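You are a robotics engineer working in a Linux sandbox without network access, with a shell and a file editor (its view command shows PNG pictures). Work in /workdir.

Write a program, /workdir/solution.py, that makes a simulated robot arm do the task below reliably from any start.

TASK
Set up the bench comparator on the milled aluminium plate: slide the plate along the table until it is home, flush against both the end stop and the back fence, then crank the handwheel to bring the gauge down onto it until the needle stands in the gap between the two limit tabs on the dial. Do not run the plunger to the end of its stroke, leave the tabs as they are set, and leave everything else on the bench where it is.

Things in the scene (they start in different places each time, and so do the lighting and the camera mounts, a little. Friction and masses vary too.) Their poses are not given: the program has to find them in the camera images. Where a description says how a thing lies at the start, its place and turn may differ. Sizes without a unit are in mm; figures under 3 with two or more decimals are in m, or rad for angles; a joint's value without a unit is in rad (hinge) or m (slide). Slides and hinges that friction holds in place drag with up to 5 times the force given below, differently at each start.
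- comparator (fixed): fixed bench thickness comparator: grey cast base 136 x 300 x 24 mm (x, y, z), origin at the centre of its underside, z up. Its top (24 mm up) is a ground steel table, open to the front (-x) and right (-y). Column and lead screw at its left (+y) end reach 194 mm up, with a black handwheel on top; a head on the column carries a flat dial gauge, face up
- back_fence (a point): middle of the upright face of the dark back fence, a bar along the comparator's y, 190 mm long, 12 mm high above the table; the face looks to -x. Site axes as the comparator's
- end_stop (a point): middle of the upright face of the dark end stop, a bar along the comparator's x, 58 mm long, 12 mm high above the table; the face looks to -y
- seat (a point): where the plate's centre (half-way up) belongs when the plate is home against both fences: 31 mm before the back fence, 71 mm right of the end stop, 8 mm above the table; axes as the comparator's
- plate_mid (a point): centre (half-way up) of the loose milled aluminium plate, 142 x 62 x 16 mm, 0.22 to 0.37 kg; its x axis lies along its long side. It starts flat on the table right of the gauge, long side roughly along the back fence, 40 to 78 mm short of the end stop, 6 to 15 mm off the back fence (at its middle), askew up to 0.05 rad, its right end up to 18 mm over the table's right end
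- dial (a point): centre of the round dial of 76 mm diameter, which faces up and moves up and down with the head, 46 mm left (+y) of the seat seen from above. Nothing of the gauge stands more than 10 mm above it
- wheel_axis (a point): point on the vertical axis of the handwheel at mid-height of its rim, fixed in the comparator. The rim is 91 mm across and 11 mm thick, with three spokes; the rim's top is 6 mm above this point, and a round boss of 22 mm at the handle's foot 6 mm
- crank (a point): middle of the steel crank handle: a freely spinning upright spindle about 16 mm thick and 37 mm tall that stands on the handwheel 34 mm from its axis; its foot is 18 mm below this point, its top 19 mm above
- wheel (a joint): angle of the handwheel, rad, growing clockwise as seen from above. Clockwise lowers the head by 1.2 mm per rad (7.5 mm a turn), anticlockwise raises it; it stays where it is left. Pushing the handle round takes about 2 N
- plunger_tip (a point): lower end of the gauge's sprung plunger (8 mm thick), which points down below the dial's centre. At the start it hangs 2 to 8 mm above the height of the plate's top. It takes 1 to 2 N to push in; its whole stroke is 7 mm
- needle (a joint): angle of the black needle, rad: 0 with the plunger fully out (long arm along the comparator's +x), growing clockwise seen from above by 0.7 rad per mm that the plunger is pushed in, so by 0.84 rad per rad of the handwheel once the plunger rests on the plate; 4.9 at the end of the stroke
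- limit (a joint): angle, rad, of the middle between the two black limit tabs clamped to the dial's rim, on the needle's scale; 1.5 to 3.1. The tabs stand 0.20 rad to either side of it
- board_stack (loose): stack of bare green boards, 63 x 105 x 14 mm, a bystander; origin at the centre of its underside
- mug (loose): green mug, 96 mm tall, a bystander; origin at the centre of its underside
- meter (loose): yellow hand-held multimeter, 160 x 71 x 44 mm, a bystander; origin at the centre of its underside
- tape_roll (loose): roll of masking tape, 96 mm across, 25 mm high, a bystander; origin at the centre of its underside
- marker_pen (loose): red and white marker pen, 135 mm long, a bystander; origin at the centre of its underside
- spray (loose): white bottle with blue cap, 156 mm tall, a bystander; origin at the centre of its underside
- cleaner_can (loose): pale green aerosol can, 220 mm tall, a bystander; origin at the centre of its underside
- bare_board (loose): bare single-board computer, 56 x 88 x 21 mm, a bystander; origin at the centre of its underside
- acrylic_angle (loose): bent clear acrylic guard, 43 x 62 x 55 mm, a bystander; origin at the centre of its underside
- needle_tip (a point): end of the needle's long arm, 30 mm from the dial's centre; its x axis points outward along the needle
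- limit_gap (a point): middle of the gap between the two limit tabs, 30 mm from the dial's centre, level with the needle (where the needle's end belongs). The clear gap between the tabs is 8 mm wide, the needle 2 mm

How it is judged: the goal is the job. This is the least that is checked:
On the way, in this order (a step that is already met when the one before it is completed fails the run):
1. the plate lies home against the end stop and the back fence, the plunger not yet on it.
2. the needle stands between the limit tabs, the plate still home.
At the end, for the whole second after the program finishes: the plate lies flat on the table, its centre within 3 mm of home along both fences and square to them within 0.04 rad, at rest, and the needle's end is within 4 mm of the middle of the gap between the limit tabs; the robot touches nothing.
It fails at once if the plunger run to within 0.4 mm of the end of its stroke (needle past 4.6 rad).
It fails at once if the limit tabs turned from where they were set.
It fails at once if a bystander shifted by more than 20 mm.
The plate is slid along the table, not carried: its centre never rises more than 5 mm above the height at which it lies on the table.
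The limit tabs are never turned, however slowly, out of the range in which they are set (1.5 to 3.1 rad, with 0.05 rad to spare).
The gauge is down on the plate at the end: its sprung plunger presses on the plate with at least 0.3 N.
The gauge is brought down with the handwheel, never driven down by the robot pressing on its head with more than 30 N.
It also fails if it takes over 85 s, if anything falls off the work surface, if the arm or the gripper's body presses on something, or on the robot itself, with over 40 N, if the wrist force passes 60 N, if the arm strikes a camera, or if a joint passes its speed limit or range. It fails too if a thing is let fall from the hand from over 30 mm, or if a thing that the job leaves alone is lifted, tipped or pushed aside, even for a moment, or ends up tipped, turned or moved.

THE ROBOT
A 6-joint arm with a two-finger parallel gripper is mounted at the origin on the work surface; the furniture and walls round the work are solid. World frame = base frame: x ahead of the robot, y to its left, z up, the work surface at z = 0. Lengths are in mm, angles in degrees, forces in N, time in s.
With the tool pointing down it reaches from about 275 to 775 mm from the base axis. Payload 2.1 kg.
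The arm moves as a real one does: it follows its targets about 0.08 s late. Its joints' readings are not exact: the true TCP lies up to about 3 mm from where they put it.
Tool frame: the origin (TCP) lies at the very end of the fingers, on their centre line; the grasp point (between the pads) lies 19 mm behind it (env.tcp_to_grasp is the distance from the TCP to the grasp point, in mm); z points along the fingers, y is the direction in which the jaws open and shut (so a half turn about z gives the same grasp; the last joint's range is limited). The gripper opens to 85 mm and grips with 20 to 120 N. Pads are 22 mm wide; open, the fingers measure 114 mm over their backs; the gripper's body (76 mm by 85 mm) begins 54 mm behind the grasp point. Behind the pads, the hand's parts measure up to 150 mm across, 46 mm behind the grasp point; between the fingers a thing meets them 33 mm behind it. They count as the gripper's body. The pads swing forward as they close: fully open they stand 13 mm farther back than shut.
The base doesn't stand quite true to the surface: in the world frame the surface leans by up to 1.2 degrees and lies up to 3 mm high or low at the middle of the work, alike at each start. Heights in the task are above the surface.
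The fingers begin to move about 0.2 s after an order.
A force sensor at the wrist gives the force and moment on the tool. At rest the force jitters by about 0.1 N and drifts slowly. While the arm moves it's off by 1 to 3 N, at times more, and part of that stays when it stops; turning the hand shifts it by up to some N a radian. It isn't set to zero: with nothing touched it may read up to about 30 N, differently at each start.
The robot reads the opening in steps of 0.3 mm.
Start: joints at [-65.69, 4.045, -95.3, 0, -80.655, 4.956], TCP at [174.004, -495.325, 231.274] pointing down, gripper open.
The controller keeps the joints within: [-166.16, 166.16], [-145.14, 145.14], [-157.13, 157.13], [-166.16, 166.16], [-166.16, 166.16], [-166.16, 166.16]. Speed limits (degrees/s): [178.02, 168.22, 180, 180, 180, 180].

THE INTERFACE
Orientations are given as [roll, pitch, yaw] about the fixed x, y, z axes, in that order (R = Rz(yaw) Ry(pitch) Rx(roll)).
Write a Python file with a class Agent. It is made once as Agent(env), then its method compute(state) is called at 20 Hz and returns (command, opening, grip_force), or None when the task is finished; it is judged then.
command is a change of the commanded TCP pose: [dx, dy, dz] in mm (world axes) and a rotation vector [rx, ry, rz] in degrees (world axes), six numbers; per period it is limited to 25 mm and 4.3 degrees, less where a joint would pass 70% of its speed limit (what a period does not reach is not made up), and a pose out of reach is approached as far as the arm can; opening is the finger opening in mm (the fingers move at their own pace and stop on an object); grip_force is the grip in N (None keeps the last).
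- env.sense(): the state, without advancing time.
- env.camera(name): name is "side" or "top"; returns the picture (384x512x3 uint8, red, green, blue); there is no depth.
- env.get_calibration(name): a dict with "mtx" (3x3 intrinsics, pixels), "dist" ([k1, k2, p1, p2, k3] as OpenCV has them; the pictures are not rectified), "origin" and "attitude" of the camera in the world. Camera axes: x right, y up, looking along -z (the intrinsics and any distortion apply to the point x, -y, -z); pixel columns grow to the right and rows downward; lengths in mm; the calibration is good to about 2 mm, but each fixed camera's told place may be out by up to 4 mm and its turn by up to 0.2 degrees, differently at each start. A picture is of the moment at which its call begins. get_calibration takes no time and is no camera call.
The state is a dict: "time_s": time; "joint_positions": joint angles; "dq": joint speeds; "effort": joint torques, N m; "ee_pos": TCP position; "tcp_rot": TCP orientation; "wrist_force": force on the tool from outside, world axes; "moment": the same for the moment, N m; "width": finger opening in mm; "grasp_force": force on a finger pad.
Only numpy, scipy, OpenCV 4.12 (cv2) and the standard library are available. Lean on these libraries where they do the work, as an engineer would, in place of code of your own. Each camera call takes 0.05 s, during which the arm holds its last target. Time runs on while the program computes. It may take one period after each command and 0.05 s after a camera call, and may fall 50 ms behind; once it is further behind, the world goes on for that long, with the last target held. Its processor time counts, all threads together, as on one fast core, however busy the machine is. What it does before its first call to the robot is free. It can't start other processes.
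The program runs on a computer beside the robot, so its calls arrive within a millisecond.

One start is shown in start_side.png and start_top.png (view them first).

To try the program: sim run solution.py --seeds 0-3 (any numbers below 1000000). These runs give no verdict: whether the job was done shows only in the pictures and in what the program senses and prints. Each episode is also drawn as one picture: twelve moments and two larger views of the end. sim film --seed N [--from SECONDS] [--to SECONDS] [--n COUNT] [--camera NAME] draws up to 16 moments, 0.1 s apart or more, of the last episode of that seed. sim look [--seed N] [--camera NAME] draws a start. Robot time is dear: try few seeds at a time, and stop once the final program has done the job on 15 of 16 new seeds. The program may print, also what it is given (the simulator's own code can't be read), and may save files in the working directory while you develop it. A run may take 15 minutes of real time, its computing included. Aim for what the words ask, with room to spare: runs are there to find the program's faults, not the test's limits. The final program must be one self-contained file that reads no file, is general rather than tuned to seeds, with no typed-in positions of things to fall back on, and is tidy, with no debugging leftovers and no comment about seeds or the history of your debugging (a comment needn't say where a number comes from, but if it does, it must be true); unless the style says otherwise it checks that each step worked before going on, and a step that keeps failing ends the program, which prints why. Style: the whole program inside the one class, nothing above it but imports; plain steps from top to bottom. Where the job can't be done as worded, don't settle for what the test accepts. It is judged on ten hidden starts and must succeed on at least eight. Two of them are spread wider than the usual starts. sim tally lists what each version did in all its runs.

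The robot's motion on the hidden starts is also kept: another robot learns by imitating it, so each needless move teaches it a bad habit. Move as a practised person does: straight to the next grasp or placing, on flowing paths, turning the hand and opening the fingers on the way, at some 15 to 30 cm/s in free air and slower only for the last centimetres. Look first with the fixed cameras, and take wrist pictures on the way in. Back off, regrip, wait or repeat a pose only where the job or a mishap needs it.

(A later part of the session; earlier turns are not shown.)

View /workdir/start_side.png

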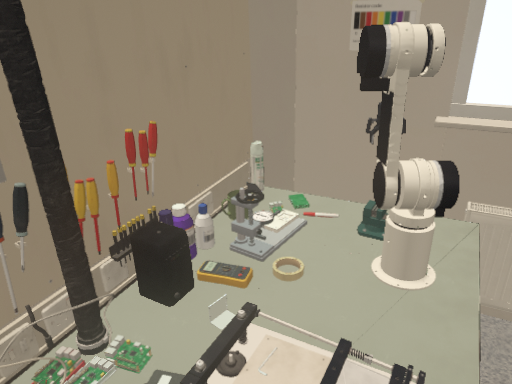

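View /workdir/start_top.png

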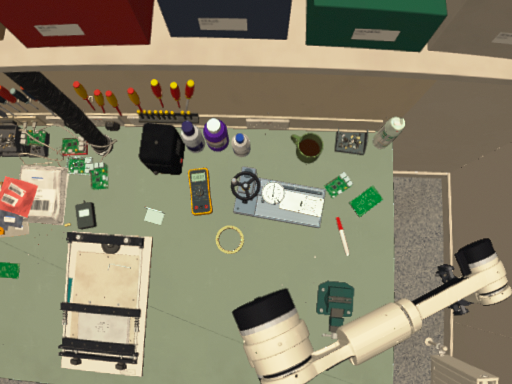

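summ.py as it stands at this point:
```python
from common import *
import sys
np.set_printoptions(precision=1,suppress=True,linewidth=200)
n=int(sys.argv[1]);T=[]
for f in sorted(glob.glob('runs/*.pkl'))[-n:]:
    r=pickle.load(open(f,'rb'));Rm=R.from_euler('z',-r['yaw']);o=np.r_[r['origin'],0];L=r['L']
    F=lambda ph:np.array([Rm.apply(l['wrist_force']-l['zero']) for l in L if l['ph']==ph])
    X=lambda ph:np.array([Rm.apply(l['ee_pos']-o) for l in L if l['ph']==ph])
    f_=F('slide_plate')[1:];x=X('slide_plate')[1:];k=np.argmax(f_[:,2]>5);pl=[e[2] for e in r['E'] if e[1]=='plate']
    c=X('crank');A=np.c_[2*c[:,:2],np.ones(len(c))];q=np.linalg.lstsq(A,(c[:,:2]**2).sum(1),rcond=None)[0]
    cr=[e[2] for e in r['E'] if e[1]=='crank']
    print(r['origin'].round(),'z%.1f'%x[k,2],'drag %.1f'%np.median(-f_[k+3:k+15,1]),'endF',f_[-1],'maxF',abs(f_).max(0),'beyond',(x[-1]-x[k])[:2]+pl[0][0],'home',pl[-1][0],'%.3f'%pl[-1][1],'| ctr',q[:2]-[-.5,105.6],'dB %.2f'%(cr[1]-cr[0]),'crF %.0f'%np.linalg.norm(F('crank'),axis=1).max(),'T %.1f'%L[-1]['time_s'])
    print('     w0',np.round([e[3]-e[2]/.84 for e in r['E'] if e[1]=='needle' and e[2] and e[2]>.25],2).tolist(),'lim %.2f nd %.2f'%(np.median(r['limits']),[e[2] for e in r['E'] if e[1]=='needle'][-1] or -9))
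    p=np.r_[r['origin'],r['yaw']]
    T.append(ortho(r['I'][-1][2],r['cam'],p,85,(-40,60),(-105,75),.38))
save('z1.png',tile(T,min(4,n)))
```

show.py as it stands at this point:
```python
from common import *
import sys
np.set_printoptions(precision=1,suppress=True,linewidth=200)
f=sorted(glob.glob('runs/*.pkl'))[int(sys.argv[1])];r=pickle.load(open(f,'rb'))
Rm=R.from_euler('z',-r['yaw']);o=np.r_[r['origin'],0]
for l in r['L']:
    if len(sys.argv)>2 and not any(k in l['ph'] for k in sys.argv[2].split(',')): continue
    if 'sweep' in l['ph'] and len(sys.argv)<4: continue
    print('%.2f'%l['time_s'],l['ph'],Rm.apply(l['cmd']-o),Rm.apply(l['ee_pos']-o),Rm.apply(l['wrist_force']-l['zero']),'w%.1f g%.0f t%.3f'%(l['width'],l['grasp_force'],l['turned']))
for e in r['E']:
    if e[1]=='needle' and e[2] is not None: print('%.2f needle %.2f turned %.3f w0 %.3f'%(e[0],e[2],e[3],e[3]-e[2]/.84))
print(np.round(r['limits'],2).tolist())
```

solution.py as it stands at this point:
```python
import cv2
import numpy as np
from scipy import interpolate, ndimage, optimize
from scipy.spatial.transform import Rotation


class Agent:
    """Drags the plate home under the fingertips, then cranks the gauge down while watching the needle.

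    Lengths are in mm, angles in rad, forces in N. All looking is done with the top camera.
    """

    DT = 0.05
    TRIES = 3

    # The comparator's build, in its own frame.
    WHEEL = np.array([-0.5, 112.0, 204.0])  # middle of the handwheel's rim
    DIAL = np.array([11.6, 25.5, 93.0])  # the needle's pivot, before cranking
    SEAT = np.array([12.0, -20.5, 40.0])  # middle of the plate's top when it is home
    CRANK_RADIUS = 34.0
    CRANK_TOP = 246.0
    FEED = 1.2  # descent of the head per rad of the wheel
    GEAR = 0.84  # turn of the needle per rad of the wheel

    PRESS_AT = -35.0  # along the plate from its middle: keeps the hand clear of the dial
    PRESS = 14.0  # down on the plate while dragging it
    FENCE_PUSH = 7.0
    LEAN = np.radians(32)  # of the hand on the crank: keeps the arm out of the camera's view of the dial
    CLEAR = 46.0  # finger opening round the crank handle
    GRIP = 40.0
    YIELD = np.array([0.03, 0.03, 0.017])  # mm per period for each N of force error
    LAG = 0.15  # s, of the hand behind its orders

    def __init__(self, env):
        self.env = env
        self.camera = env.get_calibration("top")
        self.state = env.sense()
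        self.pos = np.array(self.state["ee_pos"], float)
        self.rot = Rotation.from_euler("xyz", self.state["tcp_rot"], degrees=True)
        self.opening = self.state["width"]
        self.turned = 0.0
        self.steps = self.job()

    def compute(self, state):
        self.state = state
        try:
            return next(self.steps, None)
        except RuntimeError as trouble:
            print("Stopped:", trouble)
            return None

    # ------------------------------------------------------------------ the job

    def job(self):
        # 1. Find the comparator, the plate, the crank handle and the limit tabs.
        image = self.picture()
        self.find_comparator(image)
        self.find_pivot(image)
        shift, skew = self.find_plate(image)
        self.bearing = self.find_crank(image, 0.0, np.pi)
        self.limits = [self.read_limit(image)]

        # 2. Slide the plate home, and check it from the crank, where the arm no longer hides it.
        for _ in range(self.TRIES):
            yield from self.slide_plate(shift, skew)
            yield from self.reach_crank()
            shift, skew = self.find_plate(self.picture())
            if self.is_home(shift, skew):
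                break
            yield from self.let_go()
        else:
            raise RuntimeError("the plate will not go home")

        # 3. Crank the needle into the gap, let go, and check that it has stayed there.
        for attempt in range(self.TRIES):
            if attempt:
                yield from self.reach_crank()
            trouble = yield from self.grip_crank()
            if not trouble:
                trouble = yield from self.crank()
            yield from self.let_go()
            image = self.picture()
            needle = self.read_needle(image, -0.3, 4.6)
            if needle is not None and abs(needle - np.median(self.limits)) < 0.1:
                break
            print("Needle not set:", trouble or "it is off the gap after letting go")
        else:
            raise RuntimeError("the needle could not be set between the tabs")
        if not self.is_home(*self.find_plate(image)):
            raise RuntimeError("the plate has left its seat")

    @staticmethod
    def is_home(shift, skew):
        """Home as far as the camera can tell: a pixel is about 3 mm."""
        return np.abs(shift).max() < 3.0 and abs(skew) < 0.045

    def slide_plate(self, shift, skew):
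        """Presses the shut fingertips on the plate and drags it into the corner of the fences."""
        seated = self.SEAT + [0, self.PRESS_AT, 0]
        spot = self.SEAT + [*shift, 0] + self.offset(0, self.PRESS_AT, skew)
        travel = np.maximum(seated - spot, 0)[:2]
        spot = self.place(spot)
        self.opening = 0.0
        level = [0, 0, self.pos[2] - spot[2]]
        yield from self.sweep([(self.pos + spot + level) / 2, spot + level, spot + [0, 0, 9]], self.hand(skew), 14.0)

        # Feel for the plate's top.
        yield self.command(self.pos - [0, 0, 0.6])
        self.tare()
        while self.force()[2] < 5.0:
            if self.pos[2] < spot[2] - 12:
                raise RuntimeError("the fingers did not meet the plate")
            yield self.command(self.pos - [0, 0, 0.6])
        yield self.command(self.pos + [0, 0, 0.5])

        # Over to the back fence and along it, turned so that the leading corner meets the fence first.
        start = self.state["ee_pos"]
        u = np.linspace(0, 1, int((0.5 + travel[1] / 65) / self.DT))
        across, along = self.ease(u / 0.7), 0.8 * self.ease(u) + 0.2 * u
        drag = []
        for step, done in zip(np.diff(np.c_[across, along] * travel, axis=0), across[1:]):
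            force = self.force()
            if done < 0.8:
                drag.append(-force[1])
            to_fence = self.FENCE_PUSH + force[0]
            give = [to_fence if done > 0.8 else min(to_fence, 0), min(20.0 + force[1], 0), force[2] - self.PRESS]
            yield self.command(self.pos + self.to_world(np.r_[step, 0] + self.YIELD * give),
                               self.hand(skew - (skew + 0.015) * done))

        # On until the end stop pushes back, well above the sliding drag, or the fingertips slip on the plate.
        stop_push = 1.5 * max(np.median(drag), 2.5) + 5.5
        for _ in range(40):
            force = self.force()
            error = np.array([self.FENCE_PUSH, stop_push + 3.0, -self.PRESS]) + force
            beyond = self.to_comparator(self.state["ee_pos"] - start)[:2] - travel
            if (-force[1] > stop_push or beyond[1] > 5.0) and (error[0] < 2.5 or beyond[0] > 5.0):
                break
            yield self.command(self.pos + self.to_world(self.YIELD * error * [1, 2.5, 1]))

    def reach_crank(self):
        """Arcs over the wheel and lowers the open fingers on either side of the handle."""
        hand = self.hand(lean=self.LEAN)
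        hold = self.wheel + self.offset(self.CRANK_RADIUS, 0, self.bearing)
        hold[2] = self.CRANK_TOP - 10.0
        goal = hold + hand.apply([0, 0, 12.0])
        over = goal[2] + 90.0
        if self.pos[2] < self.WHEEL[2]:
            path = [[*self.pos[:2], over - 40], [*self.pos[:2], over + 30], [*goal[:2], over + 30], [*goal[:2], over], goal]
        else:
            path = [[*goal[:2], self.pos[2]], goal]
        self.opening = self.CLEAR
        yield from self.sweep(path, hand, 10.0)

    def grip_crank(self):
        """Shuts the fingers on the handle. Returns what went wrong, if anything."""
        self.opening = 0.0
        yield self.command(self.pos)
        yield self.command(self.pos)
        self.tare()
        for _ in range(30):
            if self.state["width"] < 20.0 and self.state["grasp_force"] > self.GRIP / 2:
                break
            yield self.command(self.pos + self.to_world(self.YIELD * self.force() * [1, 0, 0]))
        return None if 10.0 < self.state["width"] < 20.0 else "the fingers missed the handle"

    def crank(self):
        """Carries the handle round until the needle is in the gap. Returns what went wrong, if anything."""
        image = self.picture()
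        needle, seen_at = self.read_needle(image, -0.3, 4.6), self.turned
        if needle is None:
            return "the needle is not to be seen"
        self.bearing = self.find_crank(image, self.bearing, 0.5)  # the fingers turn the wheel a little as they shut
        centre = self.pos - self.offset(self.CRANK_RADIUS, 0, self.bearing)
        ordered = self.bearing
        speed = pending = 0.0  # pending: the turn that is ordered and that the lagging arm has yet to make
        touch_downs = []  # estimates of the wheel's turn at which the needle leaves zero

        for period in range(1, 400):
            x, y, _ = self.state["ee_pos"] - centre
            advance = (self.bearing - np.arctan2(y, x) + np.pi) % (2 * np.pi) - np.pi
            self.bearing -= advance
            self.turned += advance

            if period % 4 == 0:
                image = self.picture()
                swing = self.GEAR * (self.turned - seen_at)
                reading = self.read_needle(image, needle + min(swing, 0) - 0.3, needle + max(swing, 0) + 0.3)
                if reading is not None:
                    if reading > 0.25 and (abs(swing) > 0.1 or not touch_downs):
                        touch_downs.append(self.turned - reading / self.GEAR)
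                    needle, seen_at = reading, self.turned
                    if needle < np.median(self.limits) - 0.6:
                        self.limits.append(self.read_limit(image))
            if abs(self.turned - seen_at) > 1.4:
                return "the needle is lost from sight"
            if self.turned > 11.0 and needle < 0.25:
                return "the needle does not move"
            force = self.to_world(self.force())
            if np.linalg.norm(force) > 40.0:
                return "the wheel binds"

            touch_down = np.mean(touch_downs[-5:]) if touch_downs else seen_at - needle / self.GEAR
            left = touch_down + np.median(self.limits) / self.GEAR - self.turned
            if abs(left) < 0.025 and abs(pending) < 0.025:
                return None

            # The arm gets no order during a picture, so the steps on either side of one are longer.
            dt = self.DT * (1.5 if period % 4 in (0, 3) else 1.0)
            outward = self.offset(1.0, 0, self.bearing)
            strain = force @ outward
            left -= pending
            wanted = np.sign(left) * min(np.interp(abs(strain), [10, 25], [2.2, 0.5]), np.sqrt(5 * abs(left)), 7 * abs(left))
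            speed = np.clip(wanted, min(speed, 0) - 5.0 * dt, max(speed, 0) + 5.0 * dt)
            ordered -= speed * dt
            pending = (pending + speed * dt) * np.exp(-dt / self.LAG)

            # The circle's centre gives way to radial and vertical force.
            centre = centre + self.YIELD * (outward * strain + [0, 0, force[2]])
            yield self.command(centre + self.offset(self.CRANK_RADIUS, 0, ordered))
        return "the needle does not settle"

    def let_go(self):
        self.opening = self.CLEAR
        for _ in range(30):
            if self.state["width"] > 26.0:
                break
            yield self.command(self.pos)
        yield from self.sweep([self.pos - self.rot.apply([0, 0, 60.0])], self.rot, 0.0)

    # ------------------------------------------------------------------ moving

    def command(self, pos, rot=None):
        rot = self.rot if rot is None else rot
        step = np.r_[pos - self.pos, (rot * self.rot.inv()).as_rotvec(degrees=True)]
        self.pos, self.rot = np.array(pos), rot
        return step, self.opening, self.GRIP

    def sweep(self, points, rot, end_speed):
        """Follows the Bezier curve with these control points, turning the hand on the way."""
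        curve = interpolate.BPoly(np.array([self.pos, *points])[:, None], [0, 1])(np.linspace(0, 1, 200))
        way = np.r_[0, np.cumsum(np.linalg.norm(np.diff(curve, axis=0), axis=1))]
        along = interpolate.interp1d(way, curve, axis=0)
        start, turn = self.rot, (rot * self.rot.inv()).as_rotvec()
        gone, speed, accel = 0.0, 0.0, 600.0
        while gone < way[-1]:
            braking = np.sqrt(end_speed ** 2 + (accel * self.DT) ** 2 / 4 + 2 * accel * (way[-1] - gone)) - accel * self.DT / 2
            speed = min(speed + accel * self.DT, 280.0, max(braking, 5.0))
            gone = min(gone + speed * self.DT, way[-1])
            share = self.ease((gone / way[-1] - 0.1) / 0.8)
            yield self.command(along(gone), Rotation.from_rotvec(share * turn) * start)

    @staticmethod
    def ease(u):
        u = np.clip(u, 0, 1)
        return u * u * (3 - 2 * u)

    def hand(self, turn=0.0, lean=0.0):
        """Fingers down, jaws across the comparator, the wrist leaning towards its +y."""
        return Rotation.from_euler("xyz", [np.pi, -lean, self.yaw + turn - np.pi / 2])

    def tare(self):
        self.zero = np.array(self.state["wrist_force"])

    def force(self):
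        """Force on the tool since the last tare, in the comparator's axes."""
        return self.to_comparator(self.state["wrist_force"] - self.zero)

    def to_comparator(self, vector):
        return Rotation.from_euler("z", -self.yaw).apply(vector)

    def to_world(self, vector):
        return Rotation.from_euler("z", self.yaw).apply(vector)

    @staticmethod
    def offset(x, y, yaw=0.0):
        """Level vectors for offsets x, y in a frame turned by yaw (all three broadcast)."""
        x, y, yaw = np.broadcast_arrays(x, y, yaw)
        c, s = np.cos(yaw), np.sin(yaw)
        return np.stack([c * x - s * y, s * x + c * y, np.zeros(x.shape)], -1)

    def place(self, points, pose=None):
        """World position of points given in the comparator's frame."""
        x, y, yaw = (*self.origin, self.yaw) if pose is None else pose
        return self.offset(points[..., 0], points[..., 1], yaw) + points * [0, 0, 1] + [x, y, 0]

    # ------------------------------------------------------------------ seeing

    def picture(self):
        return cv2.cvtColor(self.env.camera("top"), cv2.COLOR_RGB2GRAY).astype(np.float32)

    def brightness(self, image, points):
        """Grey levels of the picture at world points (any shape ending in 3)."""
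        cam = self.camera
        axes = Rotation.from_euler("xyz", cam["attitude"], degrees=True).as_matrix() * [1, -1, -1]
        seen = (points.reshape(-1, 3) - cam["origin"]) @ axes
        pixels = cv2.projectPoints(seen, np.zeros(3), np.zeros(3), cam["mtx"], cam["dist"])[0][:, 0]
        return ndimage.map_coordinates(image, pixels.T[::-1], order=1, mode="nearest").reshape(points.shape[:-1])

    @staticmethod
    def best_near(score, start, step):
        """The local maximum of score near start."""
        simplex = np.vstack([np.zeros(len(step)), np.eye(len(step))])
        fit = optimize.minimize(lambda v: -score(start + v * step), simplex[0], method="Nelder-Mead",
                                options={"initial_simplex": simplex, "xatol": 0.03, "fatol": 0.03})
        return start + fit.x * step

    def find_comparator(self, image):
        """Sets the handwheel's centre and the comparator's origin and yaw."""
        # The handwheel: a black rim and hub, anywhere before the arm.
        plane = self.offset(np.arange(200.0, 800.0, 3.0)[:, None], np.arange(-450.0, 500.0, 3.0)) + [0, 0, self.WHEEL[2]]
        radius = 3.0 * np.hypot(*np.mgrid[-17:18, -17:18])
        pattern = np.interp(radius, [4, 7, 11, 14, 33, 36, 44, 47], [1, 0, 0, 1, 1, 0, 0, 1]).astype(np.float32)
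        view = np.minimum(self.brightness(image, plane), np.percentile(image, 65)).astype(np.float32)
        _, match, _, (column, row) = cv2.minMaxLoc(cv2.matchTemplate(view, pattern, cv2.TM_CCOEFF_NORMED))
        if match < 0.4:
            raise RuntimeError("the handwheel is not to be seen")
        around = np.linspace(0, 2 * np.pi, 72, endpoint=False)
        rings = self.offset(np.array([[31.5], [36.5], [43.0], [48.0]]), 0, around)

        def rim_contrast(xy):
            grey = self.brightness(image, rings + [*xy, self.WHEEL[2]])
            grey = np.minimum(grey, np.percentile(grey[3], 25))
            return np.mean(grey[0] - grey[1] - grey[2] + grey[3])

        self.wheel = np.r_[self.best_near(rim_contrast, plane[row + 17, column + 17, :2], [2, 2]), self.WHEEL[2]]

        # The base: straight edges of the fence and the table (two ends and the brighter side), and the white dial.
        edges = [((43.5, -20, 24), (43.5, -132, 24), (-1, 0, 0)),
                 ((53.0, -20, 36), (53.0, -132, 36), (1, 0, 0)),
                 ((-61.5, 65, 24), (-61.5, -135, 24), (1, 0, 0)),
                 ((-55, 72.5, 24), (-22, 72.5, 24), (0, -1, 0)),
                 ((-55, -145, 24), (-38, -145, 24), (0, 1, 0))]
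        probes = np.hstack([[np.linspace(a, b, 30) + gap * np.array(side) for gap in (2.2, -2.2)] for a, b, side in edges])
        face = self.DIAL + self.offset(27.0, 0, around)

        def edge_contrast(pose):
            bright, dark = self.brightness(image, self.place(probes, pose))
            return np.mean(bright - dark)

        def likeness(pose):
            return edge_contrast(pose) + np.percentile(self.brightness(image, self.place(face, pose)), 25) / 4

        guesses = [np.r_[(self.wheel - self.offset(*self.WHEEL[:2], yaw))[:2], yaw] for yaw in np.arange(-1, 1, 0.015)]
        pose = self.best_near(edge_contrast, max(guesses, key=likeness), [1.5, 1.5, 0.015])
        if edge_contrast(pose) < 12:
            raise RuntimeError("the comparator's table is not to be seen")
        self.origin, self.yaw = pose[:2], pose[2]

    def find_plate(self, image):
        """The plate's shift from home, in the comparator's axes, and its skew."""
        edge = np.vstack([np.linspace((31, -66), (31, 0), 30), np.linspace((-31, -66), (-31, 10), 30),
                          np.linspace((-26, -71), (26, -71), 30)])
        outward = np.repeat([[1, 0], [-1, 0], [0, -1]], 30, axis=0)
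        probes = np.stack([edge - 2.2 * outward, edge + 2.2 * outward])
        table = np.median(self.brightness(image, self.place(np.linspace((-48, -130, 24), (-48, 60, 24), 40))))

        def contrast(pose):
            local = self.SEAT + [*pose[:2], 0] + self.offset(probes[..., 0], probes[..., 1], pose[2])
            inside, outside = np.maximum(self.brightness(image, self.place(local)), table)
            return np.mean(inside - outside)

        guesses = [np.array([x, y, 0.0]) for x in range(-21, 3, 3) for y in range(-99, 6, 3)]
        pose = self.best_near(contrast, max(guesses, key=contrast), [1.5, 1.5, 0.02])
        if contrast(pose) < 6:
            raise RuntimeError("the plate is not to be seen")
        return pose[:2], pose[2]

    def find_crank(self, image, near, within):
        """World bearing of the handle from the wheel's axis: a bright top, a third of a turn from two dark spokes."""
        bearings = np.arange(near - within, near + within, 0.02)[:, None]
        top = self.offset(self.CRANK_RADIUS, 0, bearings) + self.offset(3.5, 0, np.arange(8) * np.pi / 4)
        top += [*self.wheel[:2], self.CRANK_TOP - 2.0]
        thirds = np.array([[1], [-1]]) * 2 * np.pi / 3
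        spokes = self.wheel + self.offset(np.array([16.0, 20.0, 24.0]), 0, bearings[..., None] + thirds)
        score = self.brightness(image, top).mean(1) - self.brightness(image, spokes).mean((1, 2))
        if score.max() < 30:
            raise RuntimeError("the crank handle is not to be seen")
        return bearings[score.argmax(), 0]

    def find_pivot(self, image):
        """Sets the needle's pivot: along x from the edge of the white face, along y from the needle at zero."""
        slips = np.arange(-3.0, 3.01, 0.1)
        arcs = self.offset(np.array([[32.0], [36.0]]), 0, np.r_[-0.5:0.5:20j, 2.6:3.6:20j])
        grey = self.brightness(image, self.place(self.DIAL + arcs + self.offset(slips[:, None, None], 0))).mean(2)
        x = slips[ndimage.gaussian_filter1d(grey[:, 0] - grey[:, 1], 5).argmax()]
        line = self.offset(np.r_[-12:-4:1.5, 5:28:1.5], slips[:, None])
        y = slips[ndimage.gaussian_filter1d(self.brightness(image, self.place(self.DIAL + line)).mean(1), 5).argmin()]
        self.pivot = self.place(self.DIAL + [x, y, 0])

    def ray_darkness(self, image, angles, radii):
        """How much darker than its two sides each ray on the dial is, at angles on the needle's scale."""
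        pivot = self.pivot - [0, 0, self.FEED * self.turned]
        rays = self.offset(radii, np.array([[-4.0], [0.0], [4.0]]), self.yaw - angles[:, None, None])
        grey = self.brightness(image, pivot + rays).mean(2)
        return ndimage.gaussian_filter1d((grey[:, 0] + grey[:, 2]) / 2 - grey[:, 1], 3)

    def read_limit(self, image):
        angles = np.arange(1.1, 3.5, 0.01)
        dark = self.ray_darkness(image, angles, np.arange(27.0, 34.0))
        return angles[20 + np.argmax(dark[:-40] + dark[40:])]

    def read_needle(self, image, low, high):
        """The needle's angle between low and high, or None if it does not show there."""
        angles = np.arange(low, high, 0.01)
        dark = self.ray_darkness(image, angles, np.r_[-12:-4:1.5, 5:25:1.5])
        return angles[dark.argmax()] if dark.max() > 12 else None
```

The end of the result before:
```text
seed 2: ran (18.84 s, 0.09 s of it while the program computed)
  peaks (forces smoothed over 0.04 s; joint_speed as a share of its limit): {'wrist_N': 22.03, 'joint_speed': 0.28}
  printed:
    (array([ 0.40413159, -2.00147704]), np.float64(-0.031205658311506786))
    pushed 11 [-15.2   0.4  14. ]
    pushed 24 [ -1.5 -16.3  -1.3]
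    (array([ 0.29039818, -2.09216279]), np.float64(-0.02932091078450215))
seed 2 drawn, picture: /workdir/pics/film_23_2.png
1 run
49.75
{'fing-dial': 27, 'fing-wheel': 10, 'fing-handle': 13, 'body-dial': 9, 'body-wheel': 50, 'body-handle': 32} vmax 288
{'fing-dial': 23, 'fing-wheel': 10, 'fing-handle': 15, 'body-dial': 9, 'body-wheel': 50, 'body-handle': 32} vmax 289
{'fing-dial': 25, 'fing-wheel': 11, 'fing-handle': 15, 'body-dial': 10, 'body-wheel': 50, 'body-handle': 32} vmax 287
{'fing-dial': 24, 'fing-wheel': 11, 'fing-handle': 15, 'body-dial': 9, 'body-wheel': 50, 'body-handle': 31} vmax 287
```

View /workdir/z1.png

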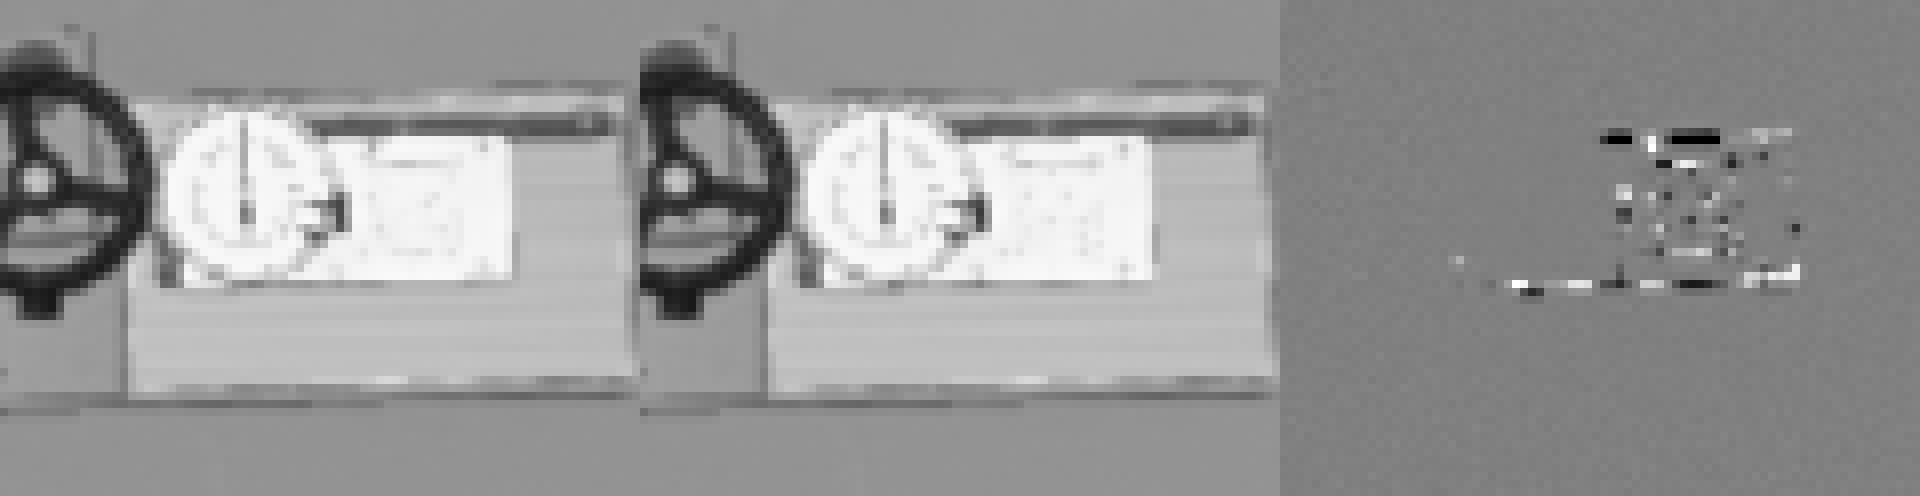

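```bash
cd /workdir; cat > solution.py <<'E'
import cv2
import numpy as np
from scipy import interpolate, ndimage, optimize
from scipy.spatial.transform import Rotation


class Agent:
    """Drags the plate home under the fingertips, then cranks the gauge down while watching the needle.

    Lengths are in mm, angles in rad, forces in N. All looking is done with the top camera.
    """

    DT = 0.05
    TRIES = 3

    # The comparator's build, in its own frame.
    WHEEL = np.array([-0.5, 112.0, 204.0])  # middle of the handwheel's rim
    DIAL = np.array([11.6, 25.5, 93.0])  # the needle's pivot, before cranking
    SEAT = np.array([12.0, -20.5, 40.0])  # middle of the plate's top when it is home
    CRANK_RADIUS = 34.0
    CRANK_TOP = 246.0
    FEED = 1.2  # descent of the head per rad of the wheel
    GEAR = 0.84  # turn of the needle per rad of the wheel

    # The hand's way of working.
    PRESS_AT = -37.0  # along the plate from its middle: keeps the hand clear of the dial
    PRESS = 14.0  # down on the plate while dragging it
    FENCE_PUSH = 7.0  # against the back fence while sliding along it
    LEAN = np.radians(32)  # of the hand on the crank: keeps the arm out of the camera's view of the dial
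    CLEAR = 46.0  # finger opening round the crank handle
    GRIP = 30.0
    YIELD = np.array([0.03, 0.03, 0.017])  # mm per period for each N of force error
    LAG = 0.15  # s, of the hand behind its orders

    def __init__(self, env):
        self.env = env
        self.camera = env.get_calibration("top")
        self.state = env.sense()
        self.pos = np.array(self.state["ee_pos"], float)
        self.rot = Rotation.from_euler("xyz", self.state["tcp_rot"], degrees=True)
        self.opening = self.state["width"]
        self.turned = 0.0  # clockwise turn given to the wheel so far
        self.steps = self.job()

    def compute(self, state):
        self.state = state
        try:
            return next(self.steps, None)
        except RuntimeError as trouble:
            print("Stopped:", trouble)
            return None

    # ------------------------------------------------------------------ the job

    def job(self):
        # 1. Find the comparator, the plate, the crank handle and the limit tabs.
        image = self.picture()
        self.find_comparator(image)
        self.find_pivot(image)
        shift, skew = self.find_plate(image)
        self.bearing = self.find_crank(image, 0.0, np.pi)
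        self.limits = [self.read_limit(image)]
        handle = np.r_[self.wheel[:2], self.CRANK_TOP - 10.0]
        self.orbit = handle + self.hand(lean=self.LEAN).apply([0, 0, 12.0])  # centre of the TCP's cranking circle

        # 2. Slide the plate home, and check it from the crank, where the arm no longer hides it.
        for _ in range(self.TRIES):
            felt = yield from self.slide_plate(shift, skew)
            yield from self.reach_crank()
            shift, skew = self.find_plate(self.picture())
            if self.is_home(shift, skew, felt):
                break
            print("Plate not home: off by", shift.round(1), "mm and", round(skew, 3), "rad")
            yield from self.let_go()
        else:
            raise RuntimeError("the plate will not go home")

        # 3. Crank the needle into the gap and let go.
        for attempt in range(self.TRIES):
            if attempt:
                yield from self.reach_crank()
            trouble = yield from self.grip_crank()
            if not trouble:
                trouble = yield from self.crank()
            yield from self.let_go()
            image = self.picture()
            needle = self.read_needle(image, -0.3, 4.6)
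            if needle is not None and abs(needle - np.median(self.limits)) < 0.1:
                break
            print("Needle not set:", trouble or "it is off the gap after letting go")
        else:
            raise RuntimeError("the needle could not be set between the tabs")

        # 4. Check that the plate has stayed home.
        if not self.is_home(*self.find_plate(image), felt):
            raise RuntimeError("the plate has left its seat")

    @staticmethod
    def is_home(shift, skew, felt):
        """A pixel is about 3 mm, so the picture is given more leeway if both fences were felt."""
        most_shift, most_skew = (3.5, 0.06) if felt else (2.5, 0.035)
        return np.abs(shift).max() < most_shift and abs(skew) < most_skew

    def slide_plate(self, shift, skew):
        """Drags the plate into the corner under the shut fingertips. Tells whether both fences were felt."""
        spot = self.SEAT + [*shift, 0] + self.offset(0, self.PRESS_AT, skew)
        travel = np.maximum(self.SEAT + [0, self.PRESS_AT, 0] - spot, 0)[:2]
        spot = self.place(spot)
        above = np.r_[spot[:2], self.pos[2]]
        self.opening = 0.0
        yield from self.sweep([(self.pos + above) / 2, above, spot + [0, 0, 9]], self.hand(skew), 14.0)

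        # Feel for the plate's top.
        yield self.command(self.pos - [0, 0, 0.6])
        self.tare()
        while self.force()[2] < 5.0:
            if self.pos[2] < spot[2] - 12:
                raise RuntimeError("the fingers did not meet the plate")
            yield self.command(self.pos - [0, 0, 0.6])
        yield self.command(self.pos + [0, 0, 0.5])

        # Over to the back fence and along it, turned so that the leading corner meets the fence first.
        start = np.array(self.state["ee_pos"])
        u = np.linspace(0, 1, int((0.5 + travel[1] / 65) / self.DT))
        across, along = self.ease(u / 0.7), 0.8 * self.ease(u) + 0.2 * u
        drag = []
        for step, done in zip(np.diff(np.c_[across, along] * travel, axis=0), across[1:]):
            force = self.force()
            to_fence = self.FENCE_PUSH + force[0]
            if done < 0.8:
                drag.append(-force[1])
                to_fence = min(to_fence, 0)
            give = self.YIELD * [to_fence, min(20.0 + force[1], 0), force[2] - self.PRESS]
            yield self.command(self.pos + self.to_world(np.r_[step, 0] + give), self.hand(skew - (skew + 0.015) * done))

        # On until the end stop pushes back, well above the sliding drag, or the fingertips slip on the plate.
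        stop_push = 1.5 * max(np.median(drag), 2.5) + 5.5
        for _ in range(40):
            force = self.force()
            felt = -force[:2] > [self.FENCE_PUSH - 2.5, stop_push]
            slipped = self.to_comparator(self.state["ee_pos"] - start)[:2] > travel + 5.0
            if np.all(felt | slipped):
                break
            error = force + [self.FENCE_PUSH, stop_push + 3.0, -self.PRESS]
            yield self.command(self.pos + self.to_world(self.YIELD * error * [1, 2.5, 1]))
        return felt.all()

    def reach_crank(self):
        """Arcs over the wheel and lowers the open fingers on either side of the handle."""
        goal = self.orbit + self.offset(self.CRANK_RADIUS, 0, self.bearing)
        if self.pos[2] < self.WHEEL[2]:
            here = np.r_[self.pos[:2], goal[2]]
            path = [here + [0, 0, 50], here + [0, 0, 120], goal + [0, 0, 120], goal + [0, 0, 90], goal]
        else:
            path = [goal]
        self.opening = self.CLEAR
        yield from self.sweep(path, self.hand(lean=self.LEAN), 10.0)

    def grip_crank(self):
        """Shuts the fingers on the handle, letting it centre the hand. Returns what went wrong, if anything."""
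        self.opening = 0.0
        yield self.command(self.pos)
        yield self.command(self.pos)
        self.tare()
        for _ in range(30):
            sideways = self.force() * [1, 0, 0]
            held = 10.0 < self.state["width"] < 20.0 and self.state["grasp_force"] > self.GRIP / 2
            if held and abs(sideways[0]) < 10.0:
                return None
            yield self.command(self.pos + self.to_world(self.YIELD * sideways))
        return "the fingers missed the handle"

    def crank(self):
        """Carries the handle round until the needle is in the gap. Returns what went wrong, if anything."""
        image = self.picture()
        needle, seen_at = self.read_needle(image, -0.3, 4.6), self.turned
        if needle is None:
            return "the needle is not to be seen"
        self.bearing = self.find_crank(image, self.bearing, 0.4)  # the fingers turn the wheel a little as they shut
        self.orbit = self.pos - self.offset(self.CRANK_RADIUS, 0, self.bearing)
        ordered = self.bearing
        speed = 0.0
        pending = 0.0  # turn that is ordered and that the lagging arm has yet to make
        touch_downs = []  # estimates of the wheel's turn at which the needle leaves zero

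        for period in range(1, 400):
            # Follow the wheel by the hand, and the needle by a picture in every fourth period.
            x, y, _ = self.state["ee_pos"] - self.orbit
            advance = (self.bearing - np.arctan2(y, x) + np.pi) % (2 * np.pi) - np.pi
            self.bearing -= advance
            self.turned += advance
            if period % 4 == 0:
                image = self.picture()
                swing = self.GEAR * (self.turned - seen_at)
                reading = self.read_needle(image, needle + min(swing, 0) - 0.3, needle + max(swing, 0) + 0.3)
                if reading is not None:
                    needle, seen_at = reading, self.turned
                    if needle > 0.25 and (abs(swing) > 0.1 or not touch_downs):
                        touch_downs.append(self.turned - needle / self.GEAR)
                    if needle < np.median(self.limits) - 0.6:
                        self.limits.append(self.read_limit(image))

            force = self.to_world(self.force())
            if np.linalg.norm(force) > 40.0:
                return "the wheel binds"
            if abs(self.turned - seen_at) > 1.4:
                return "the needle is lost from sight"
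            if self.turned > 11.0 and needle < 0.25:
                return "the needle does not move"
            touch_down = np.mean(touch_downs[-5:]) if touch_downs else seen_at - needle / self.GEAR
            left = touch_down + np.median(self.limits) / self.GEAR - self.turned
            if abs(left) < 0.025 and abs(pending) < 0.025:
                return None

            # Brake towards the gap. A picture holds the arm for a period, so the steps round one are longer.
            dt = self.DT * (1.5 if period % 4 in (0, 3) else 1.0)
            outward = self.offset(1.0, 0, self.bearing)
            strain = force @ outward
            way = abs(left - pending)
            pace = min(np.interp(abs(strain), [10, 25], [2.2, 0.5]), np.sqrt(5.0 * way), 7.0 * way)
            speed = np.clip(np.sign(left - pending) * pace, min(speed, 0) - 5.0 * dt, max(speed, 0) + 5.0 * dt)
            ordered -= speed * dt
            pending = (pending + speed * dt) * np.exp(-dt / self.LAG)

            # The circle's centre gives way to radial and vertical force.
            self.orbit = self.orbit + self.YIELD * (outward * strain + [0, 0, force[2]])
            yield self.command(self.orbit + self.offset(self.CRANK_RADIUS, 0, ordered))
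        return "the needle does not settle"

    def let_go(self):
        """Opens the fingers and draws them back off the handle."""
        self.opening = self.CLEAR
        for _ in range(30):
            if self.state["width"] > 26.0:
                break
            yield self.command(self.pos)
        else:
            raise RuntimeError("the fingers do not open")
        yield from self.sweep([self.pos - self.rot.apply([0, 0, 60.0])], self.rot, 0.0)

    # ------------------------------------------------------------------ moving

    def command(self, pos, rot=None):
        rot = self.rot if rot is None else rot
        step = np.r_[pos - self.pos, (rot * self.rot.inv()).as_rotvec(degrees=True)]
        self.pos, self.rot = np.array(pos), rot
        return step, self.opening, self.GRIP

    def sweep(self, points, rot, end_speed):
        """Follows the Bezier curve with these control points, turning the hand on the way."""
        curve = interpolate.BPoly(np.array([self.pos, *points])[:, None], [0, 1])(np.linspace(0, 1, 200))
        way = np.r_[0, np.cumsum(np.linalg.norm(np.diff(curve, axis=0), axis=1))]
        along = interpolate.interp1d(way, curve, axis=0)
        start, turn = self.rot, (rot * self.rot.inv()).as_rotvec()
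        gone, speed, accel = 0.0, 0.0, 600.0
        change = accel * self.DT
        while gone < way[-1]:
            braking = np.sqrt(end_speed ** 2 + change ** 2 / 4 + 2 * accel * (way[-1] - gone)) - change / 2
            speed = min(speed + change, 280.0, max(braking, 5.0))
            gone = min(gone + speed * self.DT, way[-1])
            share = self.ease((gone / way[-1] - 0.1) / 0.8)
            yield self.command(along(gone), Rotation.from_rotvec(share * turn) * start)

    @staticmethod
    def ease(u):
        u = np.clip(u, 0, 1)
        return u * u * (3 - 2 * u)

    def hand(self, turn=0.0, lean=0.0):
        """Fingers down, jaws across the comparator, the wrist leaning towards its +y."""
        return Rotation.from_euler("xyz", [np.pi, -lean, self.yaw + turn - np.pi / 2])

    def tare(self):
        self.zero = np.array(self.state["wrist_force"])

    def force(self):
        """Force on the tool since the last tare, in the comparator's axes."""
        return self.to_comparator(self.state["wrist_force"] - self.zero)

    # ------------------------------------------------------------------ frames

    def to_comparator(self, vector):
        return Rotation.from_euler("z", -self.yaw).apply(vector)

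    def to_world(self, vector):
        return Rotation.from_euler("z", self.yaw).apply(vector)

    @staticmethod
    def offset(x, y, yaw=0.0):
        """Level vectors for offsets x, y in a frame turned by yaw (all three broadcast)."""
        x, y, yaw = np.broadcast_arrays(x, y, yaw)
        c, s = np.cos(yaw), np.sin(yaw)
        return np.stack([c * x - s * y, s * x + c * y, np.zeros(x.shape)], -1)

    def place(self, points, pose=None):
        """World position of points given in the comparator's frame."""
        x, y, yaw = (*self.origin, self.yaw) if pose is None else pose
        return self.offset(points[..., 0], points[..., 1], yaw) + points * [0, 0, 1] + [x, y, 0]

    # ------------------------------------------------------------------ seeing

    def picture(self):
        return cv2.cvtColor(self.env.camera("top"), cv2.COLOR_RGB2GRAY).astype(np.float32)

    def brightness(self, image, points):
        """Grey levels of the picture at world points (any shape ending in 3)."""
        cam = self.camera
        axes = Rotation.from_euler("xyz", cam["attitude"], degrees=True).as_matrix() * [1, -1, -1]
        seen = (points.reshape(-1, 3) - cam["origin"]) @ axes
        pixels = cv2.projectPoints(seen, np.zeros(3), np.zeros(3), cam["mtx"], cam["dist"])[0][:, 0]
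        return ndimage.map_coordinates(image, pixels.T[::-1], order=1, mode="nearest").reshape(points.shape[:-1])

    @staticmethod
    def best_near(score, start, step):
        """The local maximum of score near start."""
        simplex = np.vstack([np.zeros(len(step)), np.eye(len(step))])
        fit = optimize.minimize(lambda v: -score(start + v * step), simplex[0], method="Nelder-Mead",
                                options={"initial_simplex": simplex, "xatol": 0.03, "fatol": 0.03})
        return start + fit.x * step

    def find_comparator(self, image):
        """Sets the handwheel's centre and the comparator's origin and yaw."""
        # The handwheel: a black rim and hub, anywhere before the arm.
        plane = self.offset(np.arange(200.0, 800.0, 3.0)[:, None], np.arange(-450.0, 500.0, 3.0))
        plane[..., 2] = self.WHEEL[2]
        radius = 3.0 * np.hypot(*np.mgrid[-17:18, -17:18])
        pattern = np.interp(radius, [4, 7, 11, 14, 33, 36, 44, 47], [1, 0, 0, 1, 1, 0, 0, 1]).astype(np.float32)
        view = np.minimum(self.brightness(image, plane), np.percentile(image, 65)).astype(np.float32)
        _, match, _, (column, row) = cv2.minMaxLoc(cv2.matchTemplate(view, pattern, cv2.TM_CCOEFF_NORMED))
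        if match < 0.4:
            raise RuntimeError("the handwheel is not to be seen")
        around = np.linspace(0, 2 * np.pi, 72, endpoint=False)
        rings = self.offset(np.array([[31.5], [36.5], [43.0], [48.0]]), 0, around)

        def rim_contrast(xy):
            grey = self.brightness(image, rings + [*xy, self.WHEEL[2]])
            grey = np.minimum(grey, np.percentile(grey[3], 25))
            return np.mean(grey[0] - grey[1] - grey[2] + grey[3])

        self.wheel = np.r_[self.best_near(rim_contrast, plane[row + 17, column + 17, :2], [2, 2]), self.WHEEL[2]]

        # The base: straight edges of the fence and the table (two ends and the brighter side), and the white dial.
        edges = np.array([((43.5, -20, 24), (43.5, -132, 24), (-1, 0, 0)),
                          ((53.0, -20, 36), (53.0, -132, 36), (1, 0, 0)),
                          ((-61.5, 65, 24), (-61.5, -135, 24), (1, 0, 0)),
                          ((-55, 72.5, 24), (-22, 72.5, 24), (0, -1, 0)),
                          ((-55, -145, 24), (-38, -145, 24), (0, 1, 0))])
        probes = np.hstack([[np.linspace(a, b, 30) + gap * side for gap in (2.2, -2.2)] for a, b, side in edges])
        face = self.DIAL + self.offset(27.0, 0, around)

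        def edge_contrast(pose):
            bright, dark = self.brightness(image, self.place(probes, pose))
            return np.mean(bright - dark)

        def likeness(pose):
            return edge_contrast(pose) + np.percentile(self.brightness(image, self.place(face, pose)), 25) / 4

        yaws = np.arange(-1, 1, 0.015)
        guesses = np.c_[(self.wheel - self.offset(*self.WHEEL[:2], yaws))[:, :2], yaws]
        pose = self.best_near(edge_contrast, max(guesses, key=likeness), [1.5, 1.5, 0.015])
        if edge_contrast(pose) < 12:
            raise RuntimeError("the comparator's table is not to be seen")
        self.origin, self.yaw = pose[:2], pose[2]

    def find_plate(self, image):
        """The plate's shift from home, in the comparator's axes, and its skew, from the edges of its right half."""
        edge = np.vstack([np.linspace((31, -66), (31, 0), 30), np.linspace((-31, -66), (-31, 10), 30),
                          np.linspace((-26, -71), (26, -71), 30)])
        outward = np.repeat([[1, 0], [-1, 0], [0, -1]], 30, axis=0)
        probes = np.stack([edge - 2.2 * outward, edge + 2.2 * outward])
        table = np.median(self.brightness(image, self.place(np.linspace((-48, -130, 24), (-48, 60, 24), 40))))

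        def contrast(pose):
            local = self.SEAT + [*pose[:2], 0] + self.offset(probes[..., 0], probes[..., 1], pose[2])
            inside, outside = np.maximum(self.brightness(image, self.place(local)), table)
            return np.mean(inside - outside)

        guesses = [np.array([x, y, 0.0]) for x in range(-21, 3, 3) for y in range(-99, 6, 3)]
        pose = self.best_near(contrast, max(guesses, key=contrast), [1.5, 1.5, 0.02])
        if contrast(pose) < 6:
            raise RuntimeError("the plate is not to be seen")
        return pose[:2], pose[2]

    def find_crank(self, image, near, within):
        """World bearing of the handle from the wheel's axis: a bright top, a third of a turn from two dark spokes."""
        bearings = np.arange(near - within, near + within, 0.02)[:, None]
        top = self.offset(self.CRANK_RADIUS, 0, bearings) + self.offset(3.5, 0, np.arange(8) * np.pi / 4)
        top += [*self.wheel[:2], self.CRANK_TOP - 2.0]
        thirds = np.array([[1], [-1]]) * 2 * np.pi / 3
        spokes = self.wheel + self.offset(np.array([16.0, 20.0, 24.0]), 0, bearings[..., None] + thirds)
        score = self.brightness(image, top).mean(1) - self.brightness(image, spokes).mean((1, 2))
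        if score.max() < 30:
            raise RuntimeError("the crank handle is not to be seen")
        return bearings[score.argmax(), 0]

    def find_pivot(self, image):
        """Sets the needle's pivot: along x from the edge of the white face, along y from the needle at zero."""
        slips = np.arange(-3.0, 3.01, 0.1)
        arcs = self.offset(np.array([[32.0], [36.0]]), 0, np.r_[-0.5:0.5:20j, 2.6:3.6:20j])
        grey = self.brightness(image, self.place(self.DIAL + arcs + self.offset(slips[:, None, None], 0))).mean(2)
        x = slips[ndimage.gaussian_filter1d(grey[:, 0] - grey[:, 1], 5).argmax()]
        line = self.offset(np.r_[-12:-4:1.5, 5:28:1.5], slips[:, None])
        y = slips[ndimage.gaussian_filter1d(self.brightness(image, self.place(self.DIAL + line)).mean(1), 5).argmin()]
        self.pivot = self.place(self.DIAL + [x, y, 0])

    def ray_darkness(self, image, angles, radii):
        """How much darker than its two sides each ray on the dial is, at angles on the needle's scale."""
        pivot = self.pivot - [0, 0, self.FEED * self.turned]
        rays = self.offset(radii, np.array([[-4.0], [0.0], [4.0]]), self.yaw - angles[:, None, None])
        grey = self.brightness(image, pivot + rays).mean(2)
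        return ndimage.gaussian_filter1d((grey[:, 0] + grey[:, 2]) / 2 - grey[:, 1], 3)

    def read_limit(self, image):
        """The angle midway between the two tabs, which stand 0.4 rad apart."""
        angles = np.arange(1.1, 3.5, 0.01)
        dark = self.ray_darkness(image, angles, np.arange(27.0, 34.0))
        return angles[20 + np.argmax(dark[:-40] + dark[40:])]

    def read_needle(self, image, low, high):
        """The needle's angle between low and high, or None if it does not show there."""
        angles = np.arange(low, high, 0.01)
        dark = self.ray_darkness(image, angles, np.r_[-12:-4:1.5, 5:25:1.5])
        return angles[dark.argmax()] if dark.max() > 12 else None
E
cat solution.py dbg_tail.py > dbg.py
cat dbg.py > fault.py; cat >> fault.py <<'E'

_B=Agent
class Agent(_B):
    n=0;m=0;k=0
    def slide_plate(s,shift,skew):
        s.n+=1
        if s.n==1:
            s.orbit=s.orbit+s.offset(6,0,s.bearing)+s.offset(0,3,s.bearing)
            shift=shift+[0,25]
        return (yield from super().slide_plate(shift,skew))
    def crank(s):
        s.m+=1
        if s.m==1:
            keep=s.limits;s.limits=[keep[0]+.35]*100
            r=yield from super().crank();s.limits=keep;return r
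        return (yield from super().crank())
E
sim run fault.py --seeds 5-6; python3 summ.py 2; python3 show.py -1 grip,crank | head -60
```

```text
seed 5: ran (24.05 s, 0.1 s of it while the program computed)
  peaks (forces smoothed over 0.04 s; joint_speed as a share of its limit): {'wrist_N': 26.29, 'joint_speed': 0.3}
  printed:
    Plate not home: off by [  0.  -20.3] mm and -0.005 rad
    Needle not set: it is off the gap after letting go
    436_-16 yaw 0.06 [[-9.881, -66.612, -0.044], [0.009, -20.297, -0.005], [-0.454, 0.032, 0.013], [-0.373, 0.039, 0.011]] limit 2.500 sd 0.000 needle [np.float64(2.4800000000000026)] turned 7.06
seed 6: ran (22.32 s, 0.12 s of it while the program computed)
  peaks (forces smoothed over 0.04 s; joint_speed as a share of its limit): {'wrist_N': 21.71, 'joint_speed': 0.35}
  printed:
    Plate not home: off by [ -0.1 -20.4] mm and 0.001 rad
    Needle not set: it is off the gap after letting go
    479_-126 yaw -0.18 [[-9.58, -49.764, -0.023], [-0.082, -20.393, 0.001], [-0.31, 0.086, 0.003], [-0.342, 0.085, 0.005]] limit 1.700 sd 0.000 needle [np.float64(1.6800000000000017)] turned 5.11
seed 5 drawn, picture: /workdir/pics/film_25_5.png
seed 6 drawn, picture: /workdir/pics/film_25_6.png
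2 run
13.85 grip_crank [ 24.8  75.7 225.8] [ 24.7  75.8 227.8] [-0.2  1.9 -1.4] w45.9 g0 t0.000
13.95 grip_crank [ 24.8  75.7 225.8] [ 24.8  75.7 226.6] [ 0.2  1.7 -1. ] w45.9 g0 t0.000
14.00 grip_crank [ 24.8  75.7 225.8] [ 24.9  75.6 226.6] [0. 0. 0.] w45.9 g0 t0.000
14.05 grip_crank [ 24.8  75.7 225.8] [ 24.9  75.6 226.6] [ 0.1 -0.  -0.3] w45.9 g0 t0.000
14.10 grip_crank [ 24.8  75.7 225.8] [ 25.   75.6 226.6] [-0.2  0.1 -0.2] w45.9 g0 t0.000
14.15 grip_crank [ 24.8  75.7 225.8] [ 25.   75.6 226.6] [-0.1 -0.1 -0.2] w40.0 g0 t0.000
14.20 grip_crank [ 24.8  75.7 225.8] [ 25.   75.6 226.6] [-0.  -0.1 -0.3] w32.8 g0 t0.000
14.25 grip_crank [ 24.6  75.7 225.8] [ 24.8  75.5 226.7] [-5.3  0.1  3.2] w25.3 g2 t0.000
14.30 grip_crank [ 24.5  75.7 225.8] [ 24.7  75.4 226.7] [-4.3 -0.   3.8] w17.7 g2 t0.000
14.35 crank/crank [ 24.1  75.5 226. ] [ 24.8  75.5 226.7] [-4.1  4.4  8.6] w15.4 g34 t-0.001
14.45 crank/crank [ 23.4  75.  226.1] [ 24.8  75.5 226.8] [-4.1  4.4  7.7] w15.4 g34 t-0.001
14.50 crank/crank [ 21.8  73.4 226.2] [ 24.7  75.4 226.8] [-2.   4.2  7.2] w15.4 g34 t0.003
14.55 crank/crank [ 19.4  71.3 226.3] [ 24.3  75.1 226.8] [-0.   2.9  6.2] w15.4 g33 t0.016
14.65 crank/crank [ 17.4  69.7 226.4] [ 22.6  73.5 226.9] [3.3 0.5 2.2] w15.4 g33 t0.084
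14.70 crank/crank [ 14.9  68.1 226.4] [ 21.4  72.3 226.8] [3.4 1.3 4.4] w15.4 g33 t0.134
14.75 crank/crank [ 10.1  65.7 226.5] [ 19.2  70.4 226.8] [3.2 1.3 5. ] w15.4 g33 t0.217
14.80 crank/crank [  4.7  64.1 226.6] [ 16.6  68.6 226.8] [2.7 0.7 3.5] w15.4 g33 t0.310
14.90 crank/crank [  1.   63.5 226.5] [ 10.1  65.4 226.9] [ 1.1  2.6 -2.9] w15.4 g33 t0.521
14.95 crank/crank [ -2.8  63.5 226.5] [  7.3  64.4 226.8] [2.2 4.8 0.5] w15.4 g33 t0.609
15.00 crank/crank [ -8.4  64.2 226.6] [  3.5  63.6 226.7] [2.8 7.2 2.3] w15.4 g33 t0.721
15.05 crank/crank [-13.8  65.8 226.6] [ -0.5  63.3 226.8] [ 3.1  5.3 -0.6] w15.4 g33 t0.836
15.15 crank/crank [-17.2  67.3 226.5] [ -8.2  64.1 226.8] [ 3.   1.8 -6.8] w15.4 g32 t1.063
15.20 crank/crank [-20.5  69.2 226.4] [-11.3  64.8 226.7] [ 2.3  2.  -4.5] w15.4 g33 t1.156
15.25 crank/crank [-24.9  72.7 226.3] [-15.   66.1 226.7] [ 3.   2.5 -2. ] w15.4 g33 t1.269
15.30 crank/crank [-28.7  76.8 226.3] [-18.6  68.  226.7] [ 3.7  0.5 -5. ] w15.4 g33 t1.388
15.40 crank/crank [-30.9  79.9 226.1] [-24.9  72.8 226.7] [ 3.5 -0.5 -7.8] w15.4 g32 t1.619
15.45 crank/crank [-32.6  83.2 226. ] [-27.1  75.  226.6] [ 4.9  0.  -5.7] w15.4 g32 t1.712
15.50 crank/crank [-34.6  88.5 225.9] [-29.5  78.  226.6] [ 4.2 -0.3 -5.5] w15.4 g32 t1.824
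15.55 crank/crank [-35.7  94.  225.8] [-31.5  81.4 226.5] [ 4.6 -0.2 -5.7] w15.4 g32 t1.942
15.65 crank/crank [-35.8  97.8 225.8] [-34.3  88.4 226.4] [ 7.  -1.3 -4.1] w15.4 g33 t2.163
15.70 crank/crank [-35.4 101.6 225.6] [-35.1  91.4 226.5] [ 8.4 -1.9 -7.4] w15.4 g32 t2.255
15.75 crank/crank [-34.2 107.2 225.5] [-35.5  95.3 226.4] [ 7.3 -1.7 -6.9] w15.4 g32 t2.369
15.80 crank/crank [-32.1 112.4 225.4] [-35.5  99.2 226.4] [ 6.8 -4.1 -5.9] w15.4 g32 t2.483
15.90 crank/crank [-30.3 115.7 225.4] [-34.3 106.4 226.3] [ 3.5 -4.1  0.3] w15.4 g33 t2.697
15.95 crank/crank [-28.1 118.8 225.4] [-33.4 109.2 226.3] [ 3.1 -4.6 -2.7] w15.4 g32 t2.781
16.00 crank/crank [-24.2 122.9 225.3] [-31.8 112.9 226.3] [ 2.7 -4.8 -2.3] w15.4 g32 t2.898
16.05 crank/crank [-19.8 126.4 225.3] [-29.8 116.2 226.3] [ 1.  -4.4 -1.5] w15.4 g33 t3.013
16.15 crank/crank [-16.6 128.3 225.5] [-24.7 122.2 226.2] [-1.3 -2.2  8.4] w15.4 g34 t3.244
16.20 crank/crank [-13.2 129.9 225.5] [-22.4 124.2 226.3] [-1.8 -3.   2. ] w15.4 g33 t3.334
16.25 crank/crank [ -7.7 131.4 225.5] [-19.2 126.6 226.3] [ 0.3 -7.  -1.5] w15.4 g32 t3.452
16.30 crank/crank [ -2.1 131.9 225.5] [-15.7 128.5 226.3] [ 1.1 -8.1  2.1] w15.4 g33 t3.570
16.40 crank/crank [  1.7 131.8 225.7] [ -8.5 130.8 226.2] [-1.9 -3.2 10.6] w15.4 g34 t3.791
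16.45 crank/crank [  5.4 131.2 225.8] [ -5.5 131.3 226.3] [-1.9 -4.4  4.6] w15.4 g33 t3.880
16.50 crank/crank [ 10.9 129.7 225.8] [ -1.6 131.6 226.4] [-2.5 -4.5  3. ] w15.4 g33 t3.996
16.55 crank/crank [ 16.  127.3 225.9] [  2.4 131.3 226.4] [-3.8 -2.8  4.1] w15.4 g33 t4.114
16.65 crank/crank [ 19.1 125.3 226.1] [ 10.  129.5 226.4] [-3.2  0.2 10. ] w15.4 g34 t4.346
16.70 crank/crank [ 22.  122.9 226.2] [ 12.9 128.4 226.5] [-3.9 -1.7  5.4] w15.4 g33 t4.438
16.75 crank/crank [ 25.9 118.8 226.2] [ 16.2 126.6 226.5] [-4.3 -0.9  5. ] w15.4 g33 t4.550
16.80 crank/crank [ 29.  114.1 226.3] [ 19.5 124.3 226.5] [-5.5  0.4  5.9] w15.4 g33 t4.669
16.90 crank/crank [ 30.6 110.7 226.4] [ 25.  118.9 226.6] [-2.5  0.9  6.2] w15.4 g34 t4.898
16.95 crank/crank [ 31.9 107.2 226.5] [ 26.8 116.5 226.6] [-3.8  1.   5.8] w15.4 g33 t4.990
17.00 crank/crank [ 33.  101.7 226.6] [ 28.8 113.2 226.7] [-2.6  1.8  5.7] w15.4 g33 t5.105
17.05 crank/crank [ 33.2  96.1 226.7] [ 30.4 109.6 226.7] [-4.8  1.7  4.8] w15.4 g33 t5.221
17.15 crank/crank [ 32.8  92.3 226.8] [ 32.3 102.  226.8] [-3.8  1.3  4.6] w15.4 g33 t5.457
17.20 crank/crank [ 31.9  88.6 226.9] [ 32.7  98.9 226.7] [-4.7  2.5  5.2] w15.4 g34 t5.548
17.25 crank/crank [ 30.   83.4 227. ] [ 32.6  95.  226.8] [-3.3  2.9  6.2] w15.4 g33 t5.664
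17.30 crank/crank [ 27.2  78.4 227.1] [ 32.1  91.2 226.8] [-2.3  2.9  5.7] w15.4 g33 t5.780
17.40 crank/crank [ 24.9  75.5 227.1] [ 29.8  83.8 226.9] [-1.5  3.4 -1.7] w15.4 g33 t6.008
17.45 crank/crank [ 22.3  72.8 227.1] [ 28.5  81.1 226.9] [-1.3  4.7  0.6] w15.4 g33 t6.098
17.50 crank/crank [ 17.9  69.3 227.1] [ 26.2  77.5 226.9] [-0.7  3.9  1.2] w15.4 g33 t6.222
Traceback (most recent call last):
  File "/workdir/summ.py", line 9, in <module>
    f_=F('slide_plate')[1:];x=X('slide_plate')[1:];k=np.argmax(f_[:,2]>5);pl=[e[2] for e in r['E'] if e[1]=='plate']
                                                               ~~^^^^^
IndexError: too many indices for array: array is 1-dimensional, but 2 were indexed
Exception ignored on flushing sys.stdout:
BrokenPipeError: [Errno 32] Broken pipe
```

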